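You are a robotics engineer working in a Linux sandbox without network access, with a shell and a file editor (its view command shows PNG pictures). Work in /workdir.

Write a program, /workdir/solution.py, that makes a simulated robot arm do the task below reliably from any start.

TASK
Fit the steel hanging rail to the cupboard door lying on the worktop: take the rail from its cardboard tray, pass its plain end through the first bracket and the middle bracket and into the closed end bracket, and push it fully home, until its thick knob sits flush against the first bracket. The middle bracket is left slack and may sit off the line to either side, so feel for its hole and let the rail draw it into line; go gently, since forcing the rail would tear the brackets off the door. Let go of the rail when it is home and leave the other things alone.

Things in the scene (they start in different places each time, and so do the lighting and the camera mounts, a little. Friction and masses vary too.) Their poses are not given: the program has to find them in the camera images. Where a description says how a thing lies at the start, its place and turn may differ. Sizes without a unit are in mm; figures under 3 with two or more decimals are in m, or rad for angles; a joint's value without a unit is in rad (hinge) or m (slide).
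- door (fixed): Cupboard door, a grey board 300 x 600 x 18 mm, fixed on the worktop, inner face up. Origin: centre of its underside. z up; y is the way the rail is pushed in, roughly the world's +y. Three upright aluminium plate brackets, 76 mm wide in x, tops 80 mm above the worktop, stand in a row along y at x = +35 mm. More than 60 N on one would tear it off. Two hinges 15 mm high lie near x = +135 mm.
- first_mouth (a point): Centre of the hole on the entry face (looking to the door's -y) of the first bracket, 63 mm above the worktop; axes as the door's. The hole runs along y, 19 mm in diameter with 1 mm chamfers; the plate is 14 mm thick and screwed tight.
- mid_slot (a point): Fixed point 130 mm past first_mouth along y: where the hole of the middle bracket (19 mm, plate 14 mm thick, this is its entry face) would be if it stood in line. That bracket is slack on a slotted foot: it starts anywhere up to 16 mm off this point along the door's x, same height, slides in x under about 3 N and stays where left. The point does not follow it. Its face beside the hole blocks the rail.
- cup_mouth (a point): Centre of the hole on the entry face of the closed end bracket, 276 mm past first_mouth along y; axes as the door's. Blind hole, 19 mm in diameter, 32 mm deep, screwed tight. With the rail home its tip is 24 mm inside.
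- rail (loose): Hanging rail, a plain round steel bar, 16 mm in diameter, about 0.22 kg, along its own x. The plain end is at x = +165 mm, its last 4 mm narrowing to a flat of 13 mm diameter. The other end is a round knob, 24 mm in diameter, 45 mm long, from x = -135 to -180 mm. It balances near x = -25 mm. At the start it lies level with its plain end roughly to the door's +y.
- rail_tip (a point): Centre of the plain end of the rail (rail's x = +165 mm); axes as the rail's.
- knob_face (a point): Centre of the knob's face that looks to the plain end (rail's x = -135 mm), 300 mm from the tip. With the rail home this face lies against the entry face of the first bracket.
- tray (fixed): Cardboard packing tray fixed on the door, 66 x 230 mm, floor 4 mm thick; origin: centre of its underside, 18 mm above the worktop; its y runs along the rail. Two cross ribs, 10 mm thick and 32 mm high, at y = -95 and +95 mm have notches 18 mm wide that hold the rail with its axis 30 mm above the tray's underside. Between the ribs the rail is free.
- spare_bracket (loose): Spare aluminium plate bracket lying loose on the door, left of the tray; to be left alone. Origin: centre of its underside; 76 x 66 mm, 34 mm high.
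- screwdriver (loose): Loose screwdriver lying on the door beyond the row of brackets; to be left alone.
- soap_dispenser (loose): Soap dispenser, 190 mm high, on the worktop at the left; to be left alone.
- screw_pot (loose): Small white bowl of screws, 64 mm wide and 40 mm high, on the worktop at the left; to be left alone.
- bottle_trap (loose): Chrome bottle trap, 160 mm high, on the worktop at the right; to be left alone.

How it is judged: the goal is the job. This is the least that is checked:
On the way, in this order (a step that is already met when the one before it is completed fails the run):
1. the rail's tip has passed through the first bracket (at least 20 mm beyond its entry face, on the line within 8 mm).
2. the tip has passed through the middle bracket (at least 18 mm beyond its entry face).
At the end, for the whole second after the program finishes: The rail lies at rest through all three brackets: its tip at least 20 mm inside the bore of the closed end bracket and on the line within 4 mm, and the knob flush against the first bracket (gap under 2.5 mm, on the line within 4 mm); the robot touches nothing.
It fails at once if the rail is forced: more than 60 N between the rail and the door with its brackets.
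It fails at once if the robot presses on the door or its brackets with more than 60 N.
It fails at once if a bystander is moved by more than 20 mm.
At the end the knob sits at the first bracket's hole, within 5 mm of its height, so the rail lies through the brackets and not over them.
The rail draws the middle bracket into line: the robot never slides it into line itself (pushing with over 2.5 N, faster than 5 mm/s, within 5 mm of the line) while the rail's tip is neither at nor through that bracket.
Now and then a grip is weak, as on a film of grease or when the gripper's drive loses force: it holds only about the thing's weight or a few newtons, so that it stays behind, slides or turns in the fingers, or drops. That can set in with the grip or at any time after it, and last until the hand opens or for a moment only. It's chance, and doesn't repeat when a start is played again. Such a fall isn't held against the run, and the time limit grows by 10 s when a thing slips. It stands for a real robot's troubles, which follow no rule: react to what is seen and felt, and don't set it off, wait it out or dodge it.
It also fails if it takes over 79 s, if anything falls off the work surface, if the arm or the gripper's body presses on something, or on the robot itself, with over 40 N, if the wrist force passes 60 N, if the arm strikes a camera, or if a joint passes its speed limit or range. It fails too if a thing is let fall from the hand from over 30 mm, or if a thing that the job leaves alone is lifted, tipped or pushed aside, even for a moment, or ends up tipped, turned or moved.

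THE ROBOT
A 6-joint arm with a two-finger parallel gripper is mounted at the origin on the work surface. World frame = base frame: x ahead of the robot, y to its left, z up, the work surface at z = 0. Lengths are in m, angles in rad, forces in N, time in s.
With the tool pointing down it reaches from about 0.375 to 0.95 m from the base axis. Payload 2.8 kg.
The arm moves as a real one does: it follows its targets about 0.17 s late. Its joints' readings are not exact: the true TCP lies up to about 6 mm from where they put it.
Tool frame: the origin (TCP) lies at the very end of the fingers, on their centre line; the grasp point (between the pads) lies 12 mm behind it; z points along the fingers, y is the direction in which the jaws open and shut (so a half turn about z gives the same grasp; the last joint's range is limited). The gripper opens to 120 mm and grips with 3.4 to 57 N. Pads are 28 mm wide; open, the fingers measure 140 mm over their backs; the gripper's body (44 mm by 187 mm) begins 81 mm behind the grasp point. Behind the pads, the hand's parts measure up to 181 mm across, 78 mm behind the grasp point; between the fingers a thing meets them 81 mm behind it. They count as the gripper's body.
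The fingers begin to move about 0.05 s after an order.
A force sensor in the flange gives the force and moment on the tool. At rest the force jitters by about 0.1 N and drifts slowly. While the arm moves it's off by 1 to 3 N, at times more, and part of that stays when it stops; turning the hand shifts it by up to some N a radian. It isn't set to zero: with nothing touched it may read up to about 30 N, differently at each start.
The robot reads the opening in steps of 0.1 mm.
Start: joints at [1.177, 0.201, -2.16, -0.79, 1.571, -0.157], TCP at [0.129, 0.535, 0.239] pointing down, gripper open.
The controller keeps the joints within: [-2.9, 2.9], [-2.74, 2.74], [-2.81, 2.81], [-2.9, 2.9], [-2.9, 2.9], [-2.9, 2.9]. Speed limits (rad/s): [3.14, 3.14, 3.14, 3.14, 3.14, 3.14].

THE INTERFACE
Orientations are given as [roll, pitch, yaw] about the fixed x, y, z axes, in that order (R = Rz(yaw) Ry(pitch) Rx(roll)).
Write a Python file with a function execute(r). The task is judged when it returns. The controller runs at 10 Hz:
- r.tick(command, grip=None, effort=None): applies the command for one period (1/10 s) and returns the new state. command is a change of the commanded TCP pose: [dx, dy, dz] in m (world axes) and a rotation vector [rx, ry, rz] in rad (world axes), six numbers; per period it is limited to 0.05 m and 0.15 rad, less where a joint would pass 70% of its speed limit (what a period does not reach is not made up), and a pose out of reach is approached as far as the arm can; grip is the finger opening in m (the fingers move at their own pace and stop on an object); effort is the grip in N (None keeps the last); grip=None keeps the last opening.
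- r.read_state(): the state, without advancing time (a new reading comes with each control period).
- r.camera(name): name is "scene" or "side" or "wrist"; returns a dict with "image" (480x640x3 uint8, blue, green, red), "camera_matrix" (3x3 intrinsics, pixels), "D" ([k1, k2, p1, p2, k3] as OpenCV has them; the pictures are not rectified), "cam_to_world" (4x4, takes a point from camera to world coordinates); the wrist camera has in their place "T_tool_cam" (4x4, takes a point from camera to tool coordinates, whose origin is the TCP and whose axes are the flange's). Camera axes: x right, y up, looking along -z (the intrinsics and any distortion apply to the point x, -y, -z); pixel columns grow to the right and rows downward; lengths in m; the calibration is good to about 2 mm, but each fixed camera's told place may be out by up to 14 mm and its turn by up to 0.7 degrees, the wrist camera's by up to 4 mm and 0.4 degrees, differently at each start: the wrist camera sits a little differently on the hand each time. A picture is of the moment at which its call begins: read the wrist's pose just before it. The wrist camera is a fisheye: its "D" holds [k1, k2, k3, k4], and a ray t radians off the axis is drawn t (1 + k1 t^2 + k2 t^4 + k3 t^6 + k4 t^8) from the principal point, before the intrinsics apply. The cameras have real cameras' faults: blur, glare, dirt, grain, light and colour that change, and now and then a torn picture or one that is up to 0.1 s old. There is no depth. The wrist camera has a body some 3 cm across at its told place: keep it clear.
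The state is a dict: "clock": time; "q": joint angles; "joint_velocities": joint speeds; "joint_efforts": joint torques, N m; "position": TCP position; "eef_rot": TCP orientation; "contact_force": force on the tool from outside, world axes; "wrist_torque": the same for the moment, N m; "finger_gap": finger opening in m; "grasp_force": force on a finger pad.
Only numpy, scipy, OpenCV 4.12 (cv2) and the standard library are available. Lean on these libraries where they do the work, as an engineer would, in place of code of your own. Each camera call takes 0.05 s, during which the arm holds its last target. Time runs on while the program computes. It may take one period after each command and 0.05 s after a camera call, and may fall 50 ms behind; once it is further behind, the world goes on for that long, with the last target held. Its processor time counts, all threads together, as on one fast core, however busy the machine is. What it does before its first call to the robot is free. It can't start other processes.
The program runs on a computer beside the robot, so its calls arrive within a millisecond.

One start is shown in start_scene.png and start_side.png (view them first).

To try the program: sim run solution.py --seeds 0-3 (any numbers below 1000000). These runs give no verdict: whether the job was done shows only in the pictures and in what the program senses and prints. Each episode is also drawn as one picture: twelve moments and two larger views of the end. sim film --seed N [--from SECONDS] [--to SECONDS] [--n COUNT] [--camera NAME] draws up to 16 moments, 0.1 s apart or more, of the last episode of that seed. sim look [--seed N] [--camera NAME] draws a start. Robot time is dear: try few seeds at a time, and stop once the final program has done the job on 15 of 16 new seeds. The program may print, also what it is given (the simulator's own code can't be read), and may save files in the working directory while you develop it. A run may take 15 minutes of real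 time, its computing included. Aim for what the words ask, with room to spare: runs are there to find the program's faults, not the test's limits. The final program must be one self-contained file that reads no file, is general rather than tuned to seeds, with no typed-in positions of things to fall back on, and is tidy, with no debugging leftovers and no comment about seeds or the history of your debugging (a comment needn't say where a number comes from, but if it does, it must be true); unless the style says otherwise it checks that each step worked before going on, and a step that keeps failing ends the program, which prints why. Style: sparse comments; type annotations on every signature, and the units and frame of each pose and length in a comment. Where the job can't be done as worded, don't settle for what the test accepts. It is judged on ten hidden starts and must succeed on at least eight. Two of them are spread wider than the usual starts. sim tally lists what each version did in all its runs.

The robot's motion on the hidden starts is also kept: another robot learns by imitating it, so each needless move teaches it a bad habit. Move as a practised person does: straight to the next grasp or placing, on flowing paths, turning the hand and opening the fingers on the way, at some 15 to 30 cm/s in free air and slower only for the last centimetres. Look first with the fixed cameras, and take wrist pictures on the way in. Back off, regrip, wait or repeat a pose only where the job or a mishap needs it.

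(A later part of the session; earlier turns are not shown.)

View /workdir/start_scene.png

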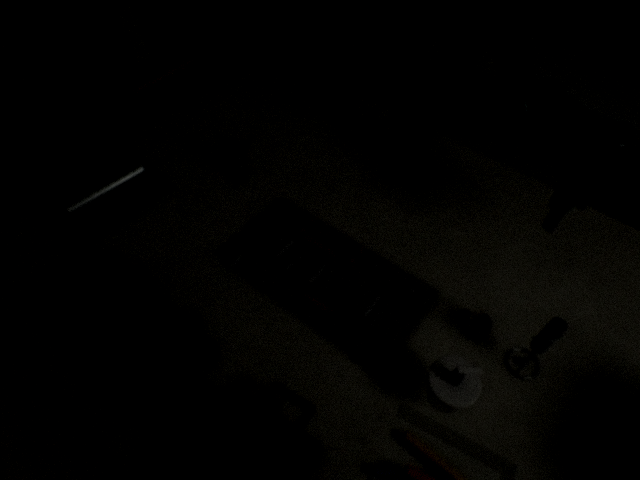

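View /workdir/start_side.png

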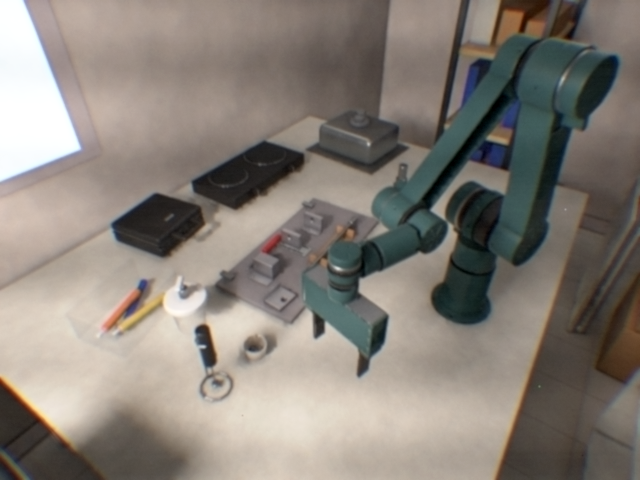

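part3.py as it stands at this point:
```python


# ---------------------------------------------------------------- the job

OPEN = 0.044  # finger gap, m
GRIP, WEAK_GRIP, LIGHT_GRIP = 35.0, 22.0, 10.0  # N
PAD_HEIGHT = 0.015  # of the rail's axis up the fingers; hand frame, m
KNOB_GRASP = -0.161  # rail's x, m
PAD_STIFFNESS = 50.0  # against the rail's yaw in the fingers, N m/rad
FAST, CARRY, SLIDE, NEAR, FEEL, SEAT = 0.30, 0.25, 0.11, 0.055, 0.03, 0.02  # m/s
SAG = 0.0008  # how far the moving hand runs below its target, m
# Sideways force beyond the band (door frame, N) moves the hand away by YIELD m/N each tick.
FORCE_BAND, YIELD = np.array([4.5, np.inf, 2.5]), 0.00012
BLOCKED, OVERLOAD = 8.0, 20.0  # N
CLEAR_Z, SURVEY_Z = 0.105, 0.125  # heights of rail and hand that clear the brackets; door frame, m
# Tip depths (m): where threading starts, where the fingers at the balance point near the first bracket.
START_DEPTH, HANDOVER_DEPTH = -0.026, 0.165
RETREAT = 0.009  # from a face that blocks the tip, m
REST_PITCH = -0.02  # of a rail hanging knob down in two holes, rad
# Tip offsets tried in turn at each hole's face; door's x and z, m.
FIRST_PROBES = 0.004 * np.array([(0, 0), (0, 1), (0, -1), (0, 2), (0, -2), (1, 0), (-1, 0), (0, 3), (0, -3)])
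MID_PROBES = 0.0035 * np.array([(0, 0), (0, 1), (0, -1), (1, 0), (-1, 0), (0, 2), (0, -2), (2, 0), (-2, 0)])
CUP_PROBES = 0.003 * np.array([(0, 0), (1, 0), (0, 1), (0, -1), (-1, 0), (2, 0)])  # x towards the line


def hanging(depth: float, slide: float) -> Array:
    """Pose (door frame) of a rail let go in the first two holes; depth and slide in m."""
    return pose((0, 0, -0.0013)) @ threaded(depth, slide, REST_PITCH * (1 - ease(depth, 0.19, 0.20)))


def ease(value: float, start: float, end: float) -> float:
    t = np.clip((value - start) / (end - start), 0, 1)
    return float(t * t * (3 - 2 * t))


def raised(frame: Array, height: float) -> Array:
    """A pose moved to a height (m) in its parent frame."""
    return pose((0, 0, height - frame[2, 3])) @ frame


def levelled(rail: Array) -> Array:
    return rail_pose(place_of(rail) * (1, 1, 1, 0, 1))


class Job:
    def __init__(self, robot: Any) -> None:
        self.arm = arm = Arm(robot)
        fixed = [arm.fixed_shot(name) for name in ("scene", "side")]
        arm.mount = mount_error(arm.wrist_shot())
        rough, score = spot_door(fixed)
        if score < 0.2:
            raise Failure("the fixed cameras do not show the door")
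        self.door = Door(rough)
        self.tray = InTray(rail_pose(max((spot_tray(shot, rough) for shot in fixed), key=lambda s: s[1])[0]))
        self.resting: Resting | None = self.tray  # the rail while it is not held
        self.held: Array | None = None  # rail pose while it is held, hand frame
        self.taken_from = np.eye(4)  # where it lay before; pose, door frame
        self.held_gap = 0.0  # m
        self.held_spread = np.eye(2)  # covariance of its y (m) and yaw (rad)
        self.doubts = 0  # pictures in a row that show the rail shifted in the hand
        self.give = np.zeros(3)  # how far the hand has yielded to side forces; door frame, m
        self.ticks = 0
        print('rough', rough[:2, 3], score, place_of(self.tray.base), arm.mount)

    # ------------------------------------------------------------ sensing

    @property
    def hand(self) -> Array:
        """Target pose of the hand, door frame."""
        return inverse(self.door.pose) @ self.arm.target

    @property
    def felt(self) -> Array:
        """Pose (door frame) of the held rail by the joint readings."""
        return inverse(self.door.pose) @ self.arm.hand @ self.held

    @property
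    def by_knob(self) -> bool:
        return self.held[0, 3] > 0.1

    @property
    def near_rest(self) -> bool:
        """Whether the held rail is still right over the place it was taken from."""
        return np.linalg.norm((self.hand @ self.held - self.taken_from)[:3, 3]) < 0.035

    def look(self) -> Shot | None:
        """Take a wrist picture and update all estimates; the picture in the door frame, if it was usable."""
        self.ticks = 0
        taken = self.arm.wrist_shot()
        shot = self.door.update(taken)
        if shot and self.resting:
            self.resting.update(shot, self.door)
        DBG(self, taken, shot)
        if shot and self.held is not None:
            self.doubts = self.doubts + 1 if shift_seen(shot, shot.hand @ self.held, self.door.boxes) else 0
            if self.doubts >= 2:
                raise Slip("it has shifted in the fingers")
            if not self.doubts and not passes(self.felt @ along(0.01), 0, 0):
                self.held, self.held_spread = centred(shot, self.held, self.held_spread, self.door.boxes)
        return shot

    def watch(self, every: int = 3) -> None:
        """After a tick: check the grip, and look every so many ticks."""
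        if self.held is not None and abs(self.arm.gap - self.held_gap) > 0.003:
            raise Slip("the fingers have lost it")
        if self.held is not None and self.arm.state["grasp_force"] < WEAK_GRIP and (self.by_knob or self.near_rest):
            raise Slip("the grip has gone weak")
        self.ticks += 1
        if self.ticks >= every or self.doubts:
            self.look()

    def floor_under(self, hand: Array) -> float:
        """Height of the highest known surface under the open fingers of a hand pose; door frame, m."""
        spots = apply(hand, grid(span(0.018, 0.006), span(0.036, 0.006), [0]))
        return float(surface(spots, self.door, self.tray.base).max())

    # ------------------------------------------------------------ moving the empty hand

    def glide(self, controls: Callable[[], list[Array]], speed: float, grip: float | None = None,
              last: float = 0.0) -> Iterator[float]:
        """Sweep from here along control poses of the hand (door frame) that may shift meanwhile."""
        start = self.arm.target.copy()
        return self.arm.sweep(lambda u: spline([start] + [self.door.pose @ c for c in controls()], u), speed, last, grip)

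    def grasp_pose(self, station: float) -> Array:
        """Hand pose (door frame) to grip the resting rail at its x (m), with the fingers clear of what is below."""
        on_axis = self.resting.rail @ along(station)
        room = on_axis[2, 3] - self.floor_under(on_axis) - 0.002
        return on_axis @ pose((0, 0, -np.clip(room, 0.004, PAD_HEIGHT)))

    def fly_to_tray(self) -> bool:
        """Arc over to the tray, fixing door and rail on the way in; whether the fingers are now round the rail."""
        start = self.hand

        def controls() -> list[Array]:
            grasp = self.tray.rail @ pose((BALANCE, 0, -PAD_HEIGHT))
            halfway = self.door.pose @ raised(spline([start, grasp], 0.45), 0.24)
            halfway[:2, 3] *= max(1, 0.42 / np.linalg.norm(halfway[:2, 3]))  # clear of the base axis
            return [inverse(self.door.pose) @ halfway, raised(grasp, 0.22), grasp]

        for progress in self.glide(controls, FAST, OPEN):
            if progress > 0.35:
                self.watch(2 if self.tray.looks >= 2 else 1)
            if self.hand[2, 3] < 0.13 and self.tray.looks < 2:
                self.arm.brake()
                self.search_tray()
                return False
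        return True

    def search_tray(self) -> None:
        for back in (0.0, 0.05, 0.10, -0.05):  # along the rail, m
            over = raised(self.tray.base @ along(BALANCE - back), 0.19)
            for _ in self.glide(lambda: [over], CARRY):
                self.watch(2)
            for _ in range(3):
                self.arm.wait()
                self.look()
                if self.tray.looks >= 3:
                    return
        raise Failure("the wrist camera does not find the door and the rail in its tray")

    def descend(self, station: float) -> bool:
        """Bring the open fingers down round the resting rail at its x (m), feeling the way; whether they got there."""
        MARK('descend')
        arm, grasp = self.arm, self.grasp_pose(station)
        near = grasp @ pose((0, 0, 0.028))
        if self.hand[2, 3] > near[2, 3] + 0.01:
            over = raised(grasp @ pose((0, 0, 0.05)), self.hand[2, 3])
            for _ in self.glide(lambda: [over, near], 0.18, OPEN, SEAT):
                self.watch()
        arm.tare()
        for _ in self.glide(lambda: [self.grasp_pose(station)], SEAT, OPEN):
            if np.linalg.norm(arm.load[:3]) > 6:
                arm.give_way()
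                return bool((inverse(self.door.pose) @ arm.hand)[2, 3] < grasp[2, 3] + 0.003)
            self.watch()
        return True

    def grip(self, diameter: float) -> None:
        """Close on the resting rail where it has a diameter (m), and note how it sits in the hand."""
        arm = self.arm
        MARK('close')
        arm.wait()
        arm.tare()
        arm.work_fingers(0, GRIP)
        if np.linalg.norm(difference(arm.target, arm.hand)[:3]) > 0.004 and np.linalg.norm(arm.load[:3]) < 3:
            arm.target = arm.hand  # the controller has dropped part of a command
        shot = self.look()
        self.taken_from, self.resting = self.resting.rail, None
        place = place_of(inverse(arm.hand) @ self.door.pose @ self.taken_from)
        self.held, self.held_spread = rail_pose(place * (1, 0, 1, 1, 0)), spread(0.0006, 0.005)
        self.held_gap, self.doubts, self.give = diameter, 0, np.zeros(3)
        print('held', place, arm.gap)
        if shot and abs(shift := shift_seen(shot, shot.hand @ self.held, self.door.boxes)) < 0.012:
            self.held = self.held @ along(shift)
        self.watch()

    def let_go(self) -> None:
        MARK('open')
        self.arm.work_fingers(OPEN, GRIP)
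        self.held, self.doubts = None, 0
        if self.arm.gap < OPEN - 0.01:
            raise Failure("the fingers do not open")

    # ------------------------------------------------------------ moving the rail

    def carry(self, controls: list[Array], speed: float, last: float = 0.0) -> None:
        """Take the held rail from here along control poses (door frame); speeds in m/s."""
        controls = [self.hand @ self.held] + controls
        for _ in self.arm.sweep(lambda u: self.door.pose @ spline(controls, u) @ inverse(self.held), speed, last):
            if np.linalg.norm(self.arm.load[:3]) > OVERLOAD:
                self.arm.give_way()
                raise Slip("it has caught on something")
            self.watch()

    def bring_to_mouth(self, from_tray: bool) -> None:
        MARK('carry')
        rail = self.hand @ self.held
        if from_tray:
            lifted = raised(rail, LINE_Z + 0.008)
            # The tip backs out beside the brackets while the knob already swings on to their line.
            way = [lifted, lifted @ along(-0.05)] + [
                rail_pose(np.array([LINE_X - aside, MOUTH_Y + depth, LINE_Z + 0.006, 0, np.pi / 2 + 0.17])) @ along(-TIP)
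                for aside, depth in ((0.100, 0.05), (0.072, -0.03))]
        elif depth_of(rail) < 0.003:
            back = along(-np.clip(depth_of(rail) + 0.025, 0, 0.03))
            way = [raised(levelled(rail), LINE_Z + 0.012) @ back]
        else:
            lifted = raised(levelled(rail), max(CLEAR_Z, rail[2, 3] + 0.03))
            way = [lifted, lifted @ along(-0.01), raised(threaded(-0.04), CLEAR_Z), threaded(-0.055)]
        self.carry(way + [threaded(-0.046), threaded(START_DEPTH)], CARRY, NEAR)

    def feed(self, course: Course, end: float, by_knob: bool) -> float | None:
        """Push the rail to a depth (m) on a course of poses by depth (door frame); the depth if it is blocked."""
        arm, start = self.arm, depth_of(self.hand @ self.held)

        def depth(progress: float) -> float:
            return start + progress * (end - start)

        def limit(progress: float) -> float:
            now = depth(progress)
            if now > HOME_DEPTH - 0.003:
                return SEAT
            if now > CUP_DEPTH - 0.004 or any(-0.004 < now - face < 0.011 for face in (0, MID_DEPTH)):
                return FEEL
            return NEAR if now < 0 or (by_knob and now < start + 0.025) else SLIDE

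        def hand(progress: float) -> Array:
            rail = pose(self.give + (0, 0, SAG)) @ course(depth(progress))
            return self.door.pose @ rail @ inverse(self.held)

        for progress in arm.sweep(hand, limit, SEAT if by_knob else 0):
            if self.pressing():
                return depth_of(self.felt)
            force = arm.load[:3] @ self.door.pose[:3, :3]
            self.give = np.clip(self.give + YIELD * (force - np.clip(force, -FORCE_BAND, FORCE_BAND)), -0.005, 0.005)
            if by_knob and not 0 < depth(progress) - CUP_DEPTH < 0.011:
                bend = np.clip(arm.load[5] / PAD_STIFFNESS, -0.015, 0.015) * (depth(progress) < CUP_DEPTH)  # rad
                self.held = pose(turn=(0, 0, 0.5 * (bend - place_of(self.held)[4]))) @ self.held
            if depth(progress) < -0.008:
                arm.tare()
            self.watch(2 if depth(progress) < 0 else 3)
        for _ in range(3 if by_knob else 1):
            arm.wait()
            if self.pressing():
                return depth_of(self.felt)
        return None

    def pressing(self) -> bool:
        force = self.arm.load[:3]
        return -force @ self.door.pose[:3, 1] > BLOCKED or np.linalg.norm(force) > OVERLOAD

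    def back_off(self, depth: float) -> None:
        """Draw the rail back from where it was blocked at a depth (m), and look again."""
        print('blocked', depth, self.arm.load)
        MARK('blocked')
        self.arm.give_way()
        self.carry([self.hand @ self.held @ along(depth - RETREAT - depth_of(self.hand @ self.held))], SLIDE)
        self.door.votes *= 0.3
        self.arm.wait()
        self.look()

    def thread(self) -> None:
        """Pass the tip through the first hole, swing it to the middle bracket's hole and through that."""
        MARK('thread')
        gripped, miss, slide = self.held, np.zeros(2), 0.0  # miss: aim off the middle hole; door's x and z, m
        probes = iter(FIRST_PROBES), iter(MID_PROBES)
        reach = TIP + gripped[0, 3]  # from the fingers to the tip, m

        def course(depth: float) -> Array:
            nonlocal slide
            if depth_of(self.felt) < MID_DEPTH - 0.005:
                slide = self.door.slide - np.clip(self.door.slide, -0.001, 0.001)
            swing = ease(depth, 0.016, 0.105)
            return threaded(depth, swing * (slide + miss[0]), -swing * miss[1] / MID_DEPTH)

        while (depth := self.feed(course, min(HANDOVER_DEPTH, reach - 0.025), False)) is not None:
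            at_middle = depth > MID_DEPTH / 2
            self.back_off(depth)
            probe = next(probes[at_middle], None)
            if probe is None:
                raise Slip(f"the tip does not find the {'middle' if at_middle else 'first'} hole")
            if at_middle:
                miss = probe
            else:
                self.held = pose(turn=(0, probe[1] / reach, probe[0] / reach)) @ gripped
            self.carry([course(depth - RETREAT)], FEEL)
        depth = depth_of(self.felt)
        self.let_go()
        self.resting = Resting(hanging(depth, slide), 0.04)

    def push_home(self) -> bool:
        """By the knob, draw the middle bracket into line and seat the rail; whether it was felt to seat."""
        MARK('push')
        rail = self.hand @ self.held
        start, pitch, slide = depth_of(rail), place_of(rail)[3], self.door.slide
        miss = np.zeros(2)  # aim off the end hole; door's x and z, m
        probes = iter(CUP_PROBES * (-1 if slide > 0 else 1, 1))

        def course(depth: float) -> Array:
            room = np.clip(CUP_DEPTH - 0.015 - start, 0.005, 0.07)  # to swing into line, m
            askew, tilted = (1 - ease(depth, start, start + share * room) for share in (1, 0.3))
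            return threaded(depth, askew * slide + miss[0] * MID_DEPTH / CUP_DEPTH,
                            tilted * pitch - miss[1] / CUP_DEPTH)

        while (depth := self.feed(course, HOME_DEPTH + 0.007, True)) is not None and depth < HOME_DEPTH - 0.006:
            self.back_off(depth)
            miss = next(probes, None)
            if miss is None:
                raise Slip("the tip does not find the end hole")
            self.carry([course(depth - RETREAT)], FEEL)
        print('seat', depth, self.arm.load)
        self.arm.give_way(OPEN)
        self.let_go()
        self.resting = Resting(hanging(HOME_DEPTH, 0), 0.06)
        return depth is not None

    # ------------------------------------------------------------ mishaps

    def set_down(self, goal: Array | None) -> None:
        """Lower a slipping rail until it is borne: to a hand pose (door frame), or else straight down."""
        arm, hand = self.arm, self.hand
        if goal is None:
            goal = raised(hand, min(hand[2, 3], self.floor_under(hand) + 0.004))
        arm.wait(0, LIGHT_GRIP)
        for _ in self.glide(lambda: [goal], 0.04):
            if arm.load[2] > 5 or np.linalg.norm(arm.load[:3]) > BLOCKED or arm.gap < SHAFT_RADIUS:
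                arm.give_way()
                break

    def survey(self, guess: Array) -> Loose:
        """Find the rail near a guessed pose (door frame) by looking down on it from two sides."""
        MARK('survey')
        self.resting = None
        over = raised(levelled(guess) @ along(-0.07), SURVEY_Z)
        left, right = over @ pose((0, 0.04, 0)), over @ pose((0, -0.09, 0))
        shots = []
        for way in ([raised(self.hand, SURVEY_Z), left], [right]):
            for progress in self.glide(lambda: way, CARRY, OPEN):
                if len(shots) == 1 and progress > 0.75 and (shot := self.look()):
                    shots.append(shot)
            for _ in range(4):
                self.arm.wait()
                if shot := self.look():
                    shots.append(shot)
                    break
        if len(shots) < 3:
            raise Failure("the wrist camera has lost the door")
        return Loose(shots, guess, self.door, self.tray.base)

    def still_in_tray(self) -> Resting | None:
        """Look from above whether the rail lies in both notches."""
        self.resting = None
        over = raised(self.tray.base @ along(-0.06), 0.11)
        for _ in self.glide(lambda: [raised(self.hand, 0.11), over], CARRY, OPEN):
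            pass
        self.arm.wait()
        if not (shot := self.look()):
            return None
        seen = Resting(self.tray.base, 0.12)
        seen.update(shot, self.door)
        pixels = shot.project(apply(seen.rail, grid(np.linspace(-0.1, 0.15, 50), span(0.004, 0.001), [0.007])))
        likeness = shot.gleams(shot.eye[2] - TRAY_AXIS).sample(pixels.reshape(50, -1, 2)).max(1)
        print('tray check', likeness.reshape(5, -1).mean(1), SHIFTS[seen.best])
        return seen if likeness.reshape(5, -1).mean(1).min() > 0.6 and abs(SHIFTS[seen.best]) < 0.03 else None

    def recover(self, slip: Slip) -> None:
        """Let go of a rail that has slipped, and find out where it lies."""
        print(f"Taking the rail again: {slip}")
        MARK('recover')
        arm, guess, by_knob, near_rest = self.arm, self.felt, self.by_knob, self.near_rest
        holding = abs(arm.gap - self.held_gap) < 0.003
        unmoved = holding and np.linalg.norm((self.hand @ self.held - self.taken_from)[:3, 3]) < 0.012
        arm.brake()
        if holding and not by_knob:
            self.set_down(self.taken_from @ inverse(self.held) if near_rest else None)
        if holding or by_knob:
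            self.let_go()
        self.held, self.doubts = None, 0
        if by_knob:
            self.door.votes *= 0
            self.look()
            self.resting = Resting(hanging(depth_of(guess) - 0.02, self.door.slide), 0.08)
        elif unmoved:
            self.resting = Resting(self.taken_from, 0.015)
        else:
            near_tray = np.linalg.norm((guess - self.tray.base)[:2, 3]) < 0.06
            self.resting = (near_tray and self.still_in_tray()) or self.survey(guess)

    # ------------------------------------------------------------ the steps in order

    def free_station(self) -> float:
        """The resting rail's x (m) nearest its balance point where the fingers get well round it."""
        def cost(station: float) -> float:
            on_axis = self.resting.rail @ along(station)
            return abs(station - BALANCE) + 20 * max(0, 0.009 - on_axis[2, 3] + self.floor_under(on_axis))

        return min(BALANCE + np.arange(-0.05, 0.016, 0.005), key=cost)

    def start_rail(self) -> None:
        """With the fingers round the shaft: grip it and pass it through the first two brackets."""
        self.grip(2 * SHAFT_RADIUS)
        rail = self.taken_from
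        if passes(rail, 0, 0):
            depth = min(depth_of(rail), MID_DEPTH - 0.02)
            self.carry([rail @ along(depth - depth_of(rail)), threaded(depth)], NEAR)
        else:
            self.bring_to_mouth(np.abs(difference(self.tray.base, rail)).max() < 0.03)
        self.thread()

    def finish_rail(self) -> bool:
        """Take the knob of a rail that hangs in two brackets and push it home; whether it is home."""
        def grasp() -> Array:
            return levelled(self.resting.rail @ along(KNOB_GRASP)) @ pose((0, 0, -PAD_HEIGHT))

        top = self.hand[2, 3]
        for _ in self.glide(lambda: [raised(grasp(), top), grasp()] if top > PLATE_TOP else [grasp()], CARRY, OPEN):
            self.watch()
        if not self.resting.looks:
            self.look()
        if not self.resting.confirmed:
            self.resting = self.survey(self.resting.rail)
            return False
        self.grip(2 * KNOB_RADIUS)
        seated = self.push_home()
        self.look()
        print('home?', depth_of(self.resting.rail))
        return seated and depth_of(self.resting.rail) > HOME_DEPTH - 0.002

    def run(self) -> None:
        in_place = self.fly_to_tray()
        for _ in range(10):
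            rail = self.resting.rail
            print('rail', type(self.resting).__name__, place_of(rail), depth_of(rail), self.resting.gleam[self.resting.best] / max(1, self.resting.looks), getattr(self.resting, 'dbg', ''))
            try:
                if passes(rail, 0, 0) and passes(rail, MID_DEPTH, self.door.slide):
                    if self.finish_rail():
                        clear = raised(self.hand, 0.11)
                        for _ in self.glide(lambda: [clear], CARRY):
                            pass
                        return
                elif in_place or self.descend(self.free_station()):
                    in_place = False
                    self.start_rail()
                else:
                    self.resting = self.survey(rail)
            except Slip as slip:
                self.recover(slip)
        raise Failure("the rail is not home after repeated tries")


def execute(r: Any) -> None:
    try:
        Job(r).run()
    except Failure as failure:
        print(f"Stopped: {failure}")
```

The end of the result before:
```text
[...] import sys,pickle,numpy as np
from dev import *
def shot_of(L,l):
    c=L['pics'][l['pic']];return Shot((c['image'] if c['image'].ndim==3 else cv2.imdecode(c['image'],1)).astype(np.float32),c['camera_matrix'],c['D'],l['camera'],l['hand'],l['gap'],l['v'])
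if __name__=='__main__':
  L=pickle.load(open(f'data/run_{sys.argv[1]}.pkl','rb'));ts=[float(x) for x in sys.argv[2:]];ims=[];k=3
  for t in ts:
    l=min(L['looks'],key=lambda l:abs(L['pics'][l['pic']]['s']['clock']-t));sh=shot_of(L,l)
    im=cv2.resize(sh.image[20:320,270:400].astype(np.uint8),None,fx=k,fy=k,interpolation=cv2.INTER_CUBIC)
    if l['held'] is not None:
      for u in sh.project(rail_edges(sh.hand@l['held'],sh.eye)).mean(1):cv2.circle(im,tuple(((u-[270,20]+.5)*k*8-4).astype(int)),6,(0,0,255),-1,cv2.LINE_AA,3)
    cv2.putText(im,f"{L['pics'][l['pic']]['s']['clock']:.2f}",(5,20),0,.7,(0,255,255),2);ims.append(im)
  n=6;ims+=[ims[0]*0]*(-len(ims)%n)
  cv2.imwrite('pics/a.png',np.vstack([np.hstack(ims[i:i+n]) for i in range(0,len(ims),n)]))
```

```bash
cd /workdir; sed -n 358,470p part1.py
```

```bash
cd /workdir; grep -n "def descend" part3.py; sed -n '/def descend/,/def pressing/p' part3.py
```

```bash
cd /workdir; OMP_NUM_THREADS=1 python3 -c "
import pickle
L=pickle.load(open('data/run_10526.pkl','rb'))
print([(round(L['ticks'][min(k,len(L['ticks'])-1)][2]['clock'],1),m) for k,m in L['marks']])"; sim tally
```

```text
    """Pose, in a plan view's frame, of a cell (yaw, row, column) of a stack of turned views."""
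    x, y = (index[2] - (shape[2] - 1) / 2) * step, (index[1] - (shape[1] - 1) / 2) * step
    return pose(turn=(0, 0, yaws[index[0]])) @ pose((x, y, 0))


def spot_door(shots: list[Shot]) -> tuple[Array, float]:
    """Rough door pose (world frame) as the darker rectangle within reach, and its score."""
    step, yaws = 0.0075, span(0.6, 0.04)
    centre = pose((0.62, 0.05, 0.012))  # middle of the arm's reach, world frame
    nx, ny = np.round(DOOR_HALF / step).astype(int)
    stacks = []
    for shot in shots:
        grey = cv2.resize(shot.plan_view(centre, (0.54, 0.69), step / 2).mean(2), (145, 185),
                          interpolation=cv2.INTER_AREA)
        level = np.log(grey + 0.15 * np.median(grey) + 0.3)
        stack = []
        for yaw in yaws:
            view = turned(level, yaw)
            dx = cv2.blur(np.tanh(cv2.Sobel(view, -1, 1, 0) / 0.6), (1, 2 * ny + 1))
            dy = cv2.blur(np.tanh(cv2.Sobel(view, -1, 0, 1) / 0.6), (2 * nx + 1, 1))
            sides = dx[ny:-ny, 2 * nx:], -dx[ny:-ny, :-2 * nx], dy[2 * ny:, nx:-nx], -dy[:-2 * ny, nx:-nx]
            stack.append(sum(sides)[:, 12:-12] / 4)
        stacks.append(np.array(stack))
    total = sum(maximum_filter(stack, (1, 3, 3)) + 0.2 * stack for stack in stacks)
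    best = np.unravel_index(total.argmax(), total.shape)
    door = centre @ cell_pose(best, total.shape, yaws, step)
    door[2, 3] = 0
    return door, float(total.max()) / (1.2 * len(shots))


def spot_tray(shot: Shot, door: Array) -> tuple[Array, float]:
    """Rough place (door frame) of a rail in the cardboard tray, and its score; door is a pose in the shot's frame."""
    step, yaws = 0.003, span(0.36, 0.03)
    view = cv2.blur(shot.plan_view(door @ pose((0, 0, TRAY_FLOOR + 0.006)), (0.21, 0.33), step), (3, 3))
    level = np.log(view + 0.1 * np.median(view) + 1)
    warmth = level[..., 1:] - level[..., :-1]
    warmth = np.clip((warmth - np.median(warmth[20:-20, 20:-20], (0, 1))).min(2), 0, 0.2) / 0.2
    stack = np.array([1.5 * cv2.blur(v, (23, 75)) - cv2.blur(v, (35, 87))
                      for v in (turned(warmth, yaw) for yaw in yaws)])
    best = np.unravel_index(stack.argmax(), stack.shape)
    tray = cell_pose(best, stack.shape, yaws, step)
    return np.r_[tray[:2, 3], TRAY_AXIS, 0, np.pi / 2 + yaws[best[0]]], float(stack.max())


def mount_error(shot: Shot) -> Array:
    """How far the wrist camera sits from its told place (hand frame, m), judged by the fingers."""
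    edges = finger_edges(shot.gap)

    def model(shift: Array) -> Array:
        return apply(shot.hand, edges - shift)

    start = search(shot, model, np.zeros(3), grid(*[span(0.005, 0.001)] * 3), 8)
    fit = refine([(shot, model)], start, np.zeros(3), spread(0.003, 0.003, 0.003))
    return fit.params


# ---------------------------------------------------------------- estimates

class Door:
    """Running estimate of the door's pose and of the middle bracket's slide."""

    SLIDES = span(0.022, 0.00025)  # door's x, m
    ROUGH = spread(0.02, 0.02, 0.004, 0.005, 0.005, 0.03)  # shift (m) and turn (rad), door frame

    def __init__(self, rough: Array) -> None:
        self.pose = rough  # world frame
        self.covariance = self.ROUGH
        self.looks = 0
        self.last_eye: Array | None = None  # world frame, m
        self.votes = np.zeros(len(self.SLIDES))
        self.slide = 0.0  # middle bracket off the line along the door's x, m

    @property
    def boxes(self) -> Array:
        """The three brackets; door frame, m."""
        return np.array([bracket_box(0, PLATE), bracket_box(MID_DEPTH, PLATE, self.slide),
                         bracket_box(CUP_DEPTH, CUP)])

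    def update(self, shot: Shot) -> Shot | None:
        """Fit the door to a wrist picture; that picture in the door frame, or None if it does not match."""
        shown = shot.moved(self.pose).shows_edges(DOOR_EDGES, self.boxes)
        on_bracket = np.flatnonzero(shown) >= len(BOARD_EDGES)
        if on_bracket.sum() < 15:
            return None
        edges = DOOR_EDGES[shown]

        def placed(p: Array) -> Array:  # p: shift (m) and turn (rad) in the door frame, the picture's age (s)
            return pose(p[6] * shot.velocity) @ self.pose @ pose(p[:3], p[3:6])

        def model(p: Array) -> Array:
            return apply(placed(p), edges)

        travel = 0.0 if self.last_eye is None else np.linalg.norm(shot.eye - self.last_eye)
        drift = spread(1, 1, 1, 1.5, 1.5, 2) * (0.003 ** 2 * travel + 0.0003 ** 2)
        covariance = np.pad(self.covariance + drift, (0, 1))
        covariance[6, 6] = 0.035 ** 2
        origin = np.zeros(7)
        if self.looks:
            starts = [search(shot, model, origin, grid(*[[0]] * 6, np.linspace(0, 0.1, 11)), 14, 1)]
        else:
            starts = candidates(shot, model, grid(span(0.048, 0.006), span(0.048, 0.006), [0], [0], [0],
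                                                  span(0.09, 0.018), [0]))
        if np.trace(self.covariance[:2, :2]) > 0.0015 ** 2:
            changes = grid(span(0.014, 0.002), span(0.018, 0.002), [0], [0], [0], span(0.024, 0.008), [0])
            starts = [search(shot, model, start, changes, 12) for start in starts]
        fit = max((refine([(shot, model)], start, origin, covariance) for start in starts),
                  key=lambda f: f.match.mean())
        self.quality = fit.match[on_bracket].mean(), fit.match[~on_bracket].mean(), fit.params[6]
        if fit.match[on_bracket].mean() < 0.5:
            if self.looks < 3:
                self.looks, self.covariance = 0, self.ROUGH
            return None
        local = shot.moved(placed(fit.params))
```

```text
162:    def descend(self, station: float) -> bool:
    def descend(self, station: float) -> bool:
        """Bring the open fingers down round the resting rail at its x (m), feeling the way; whether they got there."""
        MARK('descend')
        arm, grasp = self.arm, self.grasp_pose(station)
        near = grasp @ pose((0, 0, 0.028))
        if self.hand[2, 3] > near[2, 3] + 0.01:
            over = raised(grasp @ pose((0, 0, 0.05)), self.hand[2, 3])
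            for _ in self.glide(lambda: [over, near], 0.18, OPEN, SEAT):
                self.watch()
        arm.tare()
        for _ in self.glide(lambda: [self.grasp_pose(station)], SEAT, OPEN):
            if np.linalg.norm(arm.load[:3]) > 6:
                arm.give_way()
                return bool((inverse(self.door.pose) @ arm.hand)[2, 3] < grasp[2, 3] + 0.003)
            self.watch()
        return True

    def grip(self, diameter: float) -> None:
        """Close on the resting rail where it has a diameter (m), and note how it sits in the hand."""
        arm = self.arm
        MARK('close')
        arm.wait()
        arm.tare()
        arm.work_fingers(0, GRIP)
        if np.linalg.norm(difference(arm.target, arm.hand)[:3]) > 0.004 and np.linalg.norm(arm.load[:3]) < 3:
            arm.target = arm.hand  # the controller has dropped part of a command
        shot = self.look()
        self.taken_from, self.resting = self.resting.rail, None
        place = place_of(inverse(arm.hand) @ self.door.pose @ self.taken_from)
        self.held, self.held_spread = rail_pose(place * (1, 0, 1, 1, 0)), spread(0.0006, 0.005)
        self.held_gap, self.doubts, self.give = diameter, 0, np.zeros(3)
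        print('held', place, arm.gap)
        if shot and abs(shift := shift_seen(shot, shot.hand @ self.held, self.door.boxes)) < 0.012:
            self.held = self.held @ along(shift)
        self.watch()

    def let_go(self) -> None:
        MARK('open')
        self.arm.work_fingers(OPEN, GRIP)
        self.held, self.doubts = None, 0
        if self.arm.gap < OPEN - 0.01:
            raise Failure("the fingers do not open")

    # ------------------------------------------------------------ moving the rail

    def carry(self, controls: list[Array], speed: float, last: float = 0.0) -> None:
        """Take the held rail from here along control poses (door frame); speeds in m/s."""
        controls = [self.hand @ self.held] + controls
        for _ in self.arm.sweep(lambda u: self.door.pose @ spline(controls, u) @ inverse(self.held), speed, last):
            if np.linalg.norm(self.arm.load[:3]) > OVERLOAD:
                self.arm.give_way()
                raise Slip("it has caught on something")
            self.watch()

    def bring_to_mouth(self, from_tray: bool) -> None:
        MARK('carry')
        rail = self.hand @ self.held
        if from_tray:
            lifted = raised(rail, LINE_Z + 0.008)
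            # The tip backs out beside the brackets while the knob already swings on to their line.
            way = [lifted, lifted @ along(-0.05)] + [
                rail_pose(np.array([LINE_X - aside, MOUTH_Y + depth, LINE_Z + 0.006, 0, np.pi / 2 + 0.17])) @ along(-TIP)
                for aside, depth in ((0.100, 0.05), (0.072, -0.03))]
        elif depth_of(rail) < 0.003:
            back = along(-np.clip(depth_of(rail) + 0.025, 0, 0.03))
            way = [raised(levelled(rail), LINE_Z + 0.012) @ back]
        else:
            lifted = raised(levelled(rail), max(CLEAR_Z, rail[2, 3] + 0.03))
            way = [lifted, lifted @ along(-0.01), raised(threaded(-0.04), CLEAR_Z), threaded(-0.055)]
        self.carry(way + [threaded(-0.046), threaded(START_DEPTH)], CARRY, NEAR)

    def feed(self, course: Course, end: float, by_knob: bool) -> float | None:
        """Push the rail to a depth (m) on a course of poses by depth (door frame); the depth if it is blocked."""
        arm, start = self.arm, depth_of(self.hand @ self.held)

        def depth(progress: float) -> float:
            return start + progress * (end - start)

        def limit(progress: float) -> float:
            now = depth(progress)
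            if now > HOME_DEPTH - 0.003:
                return SEAT
            if now > CUP_DEPTH - 0.004 or any(-0.004 < now - face < 0.011 for face in (0, MID_DEPTH)):
                return FEEL
            return NEAR if now < 0 or (by_knob and now < start + 0.025) else SLIDE

        def hand(progress: float) -> Array:
            rail = pose(self.give + (0, 0, SAG)) @ course(depth(progress))
            return self.door.pose @ rail @ inverse(self.held)

        for progress in arm.sweep(hand, limit, SEAT if by_knob else 0):
            if self.pressing():
                return depth_of(self.felt)
            force = arm.load[:3] @ self.door.pose[:3, :3]
            self.give = np.clip(self.give + YIELD * (force - np.clip(force, -FORCE_BAND, FORCE_BAND)), -0.005, 0.005)
            if by_knob and not 0 < depth(progress) - CUP_DEPTH < 0.011:
                bend = np.clip(arm.load[5] / PAD_STIFFNESS, -0.015, 0.015) * (depth(progress) < CUP_DEPTH)  # rad
                self.held = pose(turn=(0, 0, 0.5 * (bend - place_of(self.held)[4]))) @ self.held
            if depth(progress) < -0.008:
                arm.tare()
            self.watch(2 if depth(progress) < 0 else 3)
        for _ in range(3 if by_knob else 1):
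            arm.wait()
            if self.pressing():
                return depth_of(self.felt)
        return None

    def pressing(self) -> bool:
```

```text
[(3.9, 'close'), (4.4, 'carry'), (5.8, 'recover'), (6.1, 'survey'), (9.0, 'descend'), (12.2, 'close'), (12.6, 'carry'), (16.0, 'thread'), (19.6, 'open'), (20.8, 'close'), (21.3, 'push'), (24.5, 'recover'), (24.5, 'open'), (25.3, 'close'), (25.7, 'push'), (26.5, 'open'), (27.5, 'close'), (27.9, 'push'), (28.8, 'open'), (29.1, 'close'), (29.6, 'recover'), (29.6, 'open'), (30.5, 'close'), (30.9, 'push'), (31.8, 'open'), (32.1, 'close'), (32.6, 'push'), (33.1, 'open')]
version 1, probe0.py: 2 runs, on seeds 0-1; peak wrist force 0 N, highest fall 0 mm, largest shift of a thing to be left alone 0 mm
version 2, probe1.py: 4 runs, on seeds 0-3; peak wrist force 2 N, highest fall 0 mm, largest shift of a thing to be left alone 0 mm
version 3, dev.py: 2 runs, on seeds 2-3; peak wrist force 10 N, highest fall 0 mm, largest shift of a thing to be left alone 0 mm
version 4, dev.py: 4 runs, on seeds 0-2,4; peak wrist force 26 N, highest fall 0 mm, largest shift of a thing to be left alone 0 mm
version 5, dev.py: 4 runs, on seeds 0,4-6; peak wrist force 26 N, highest fall 0 mm, largest shift of a thing to be left alone 0 mm
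version 6, dev.py: 4 runs, on seeds 4-7; peak wrist force 13 N, highest fall 0 mm, largest shift of a thing to be left alone 0 mm
version 7, dev.py: 4 runs, on seeds 0-3; peak wrist force 64 N, highest fall 25 mm, largest shift of a thing to be left alone 0 mm
version 8, dev.py: 6 runs, on seeds 0-1,4-7; peak wrist force 7 N, highest fall 31 mm, largest shift of a thing to be left alone 0 mm
version 9, dev.py: 4 runs, on seeds 0-1,3,5; peak wrist force 17 N, highest fall 19 mm, largest shift of a thing to be left alone 0 mm
The program as it stands hasn't run.
```

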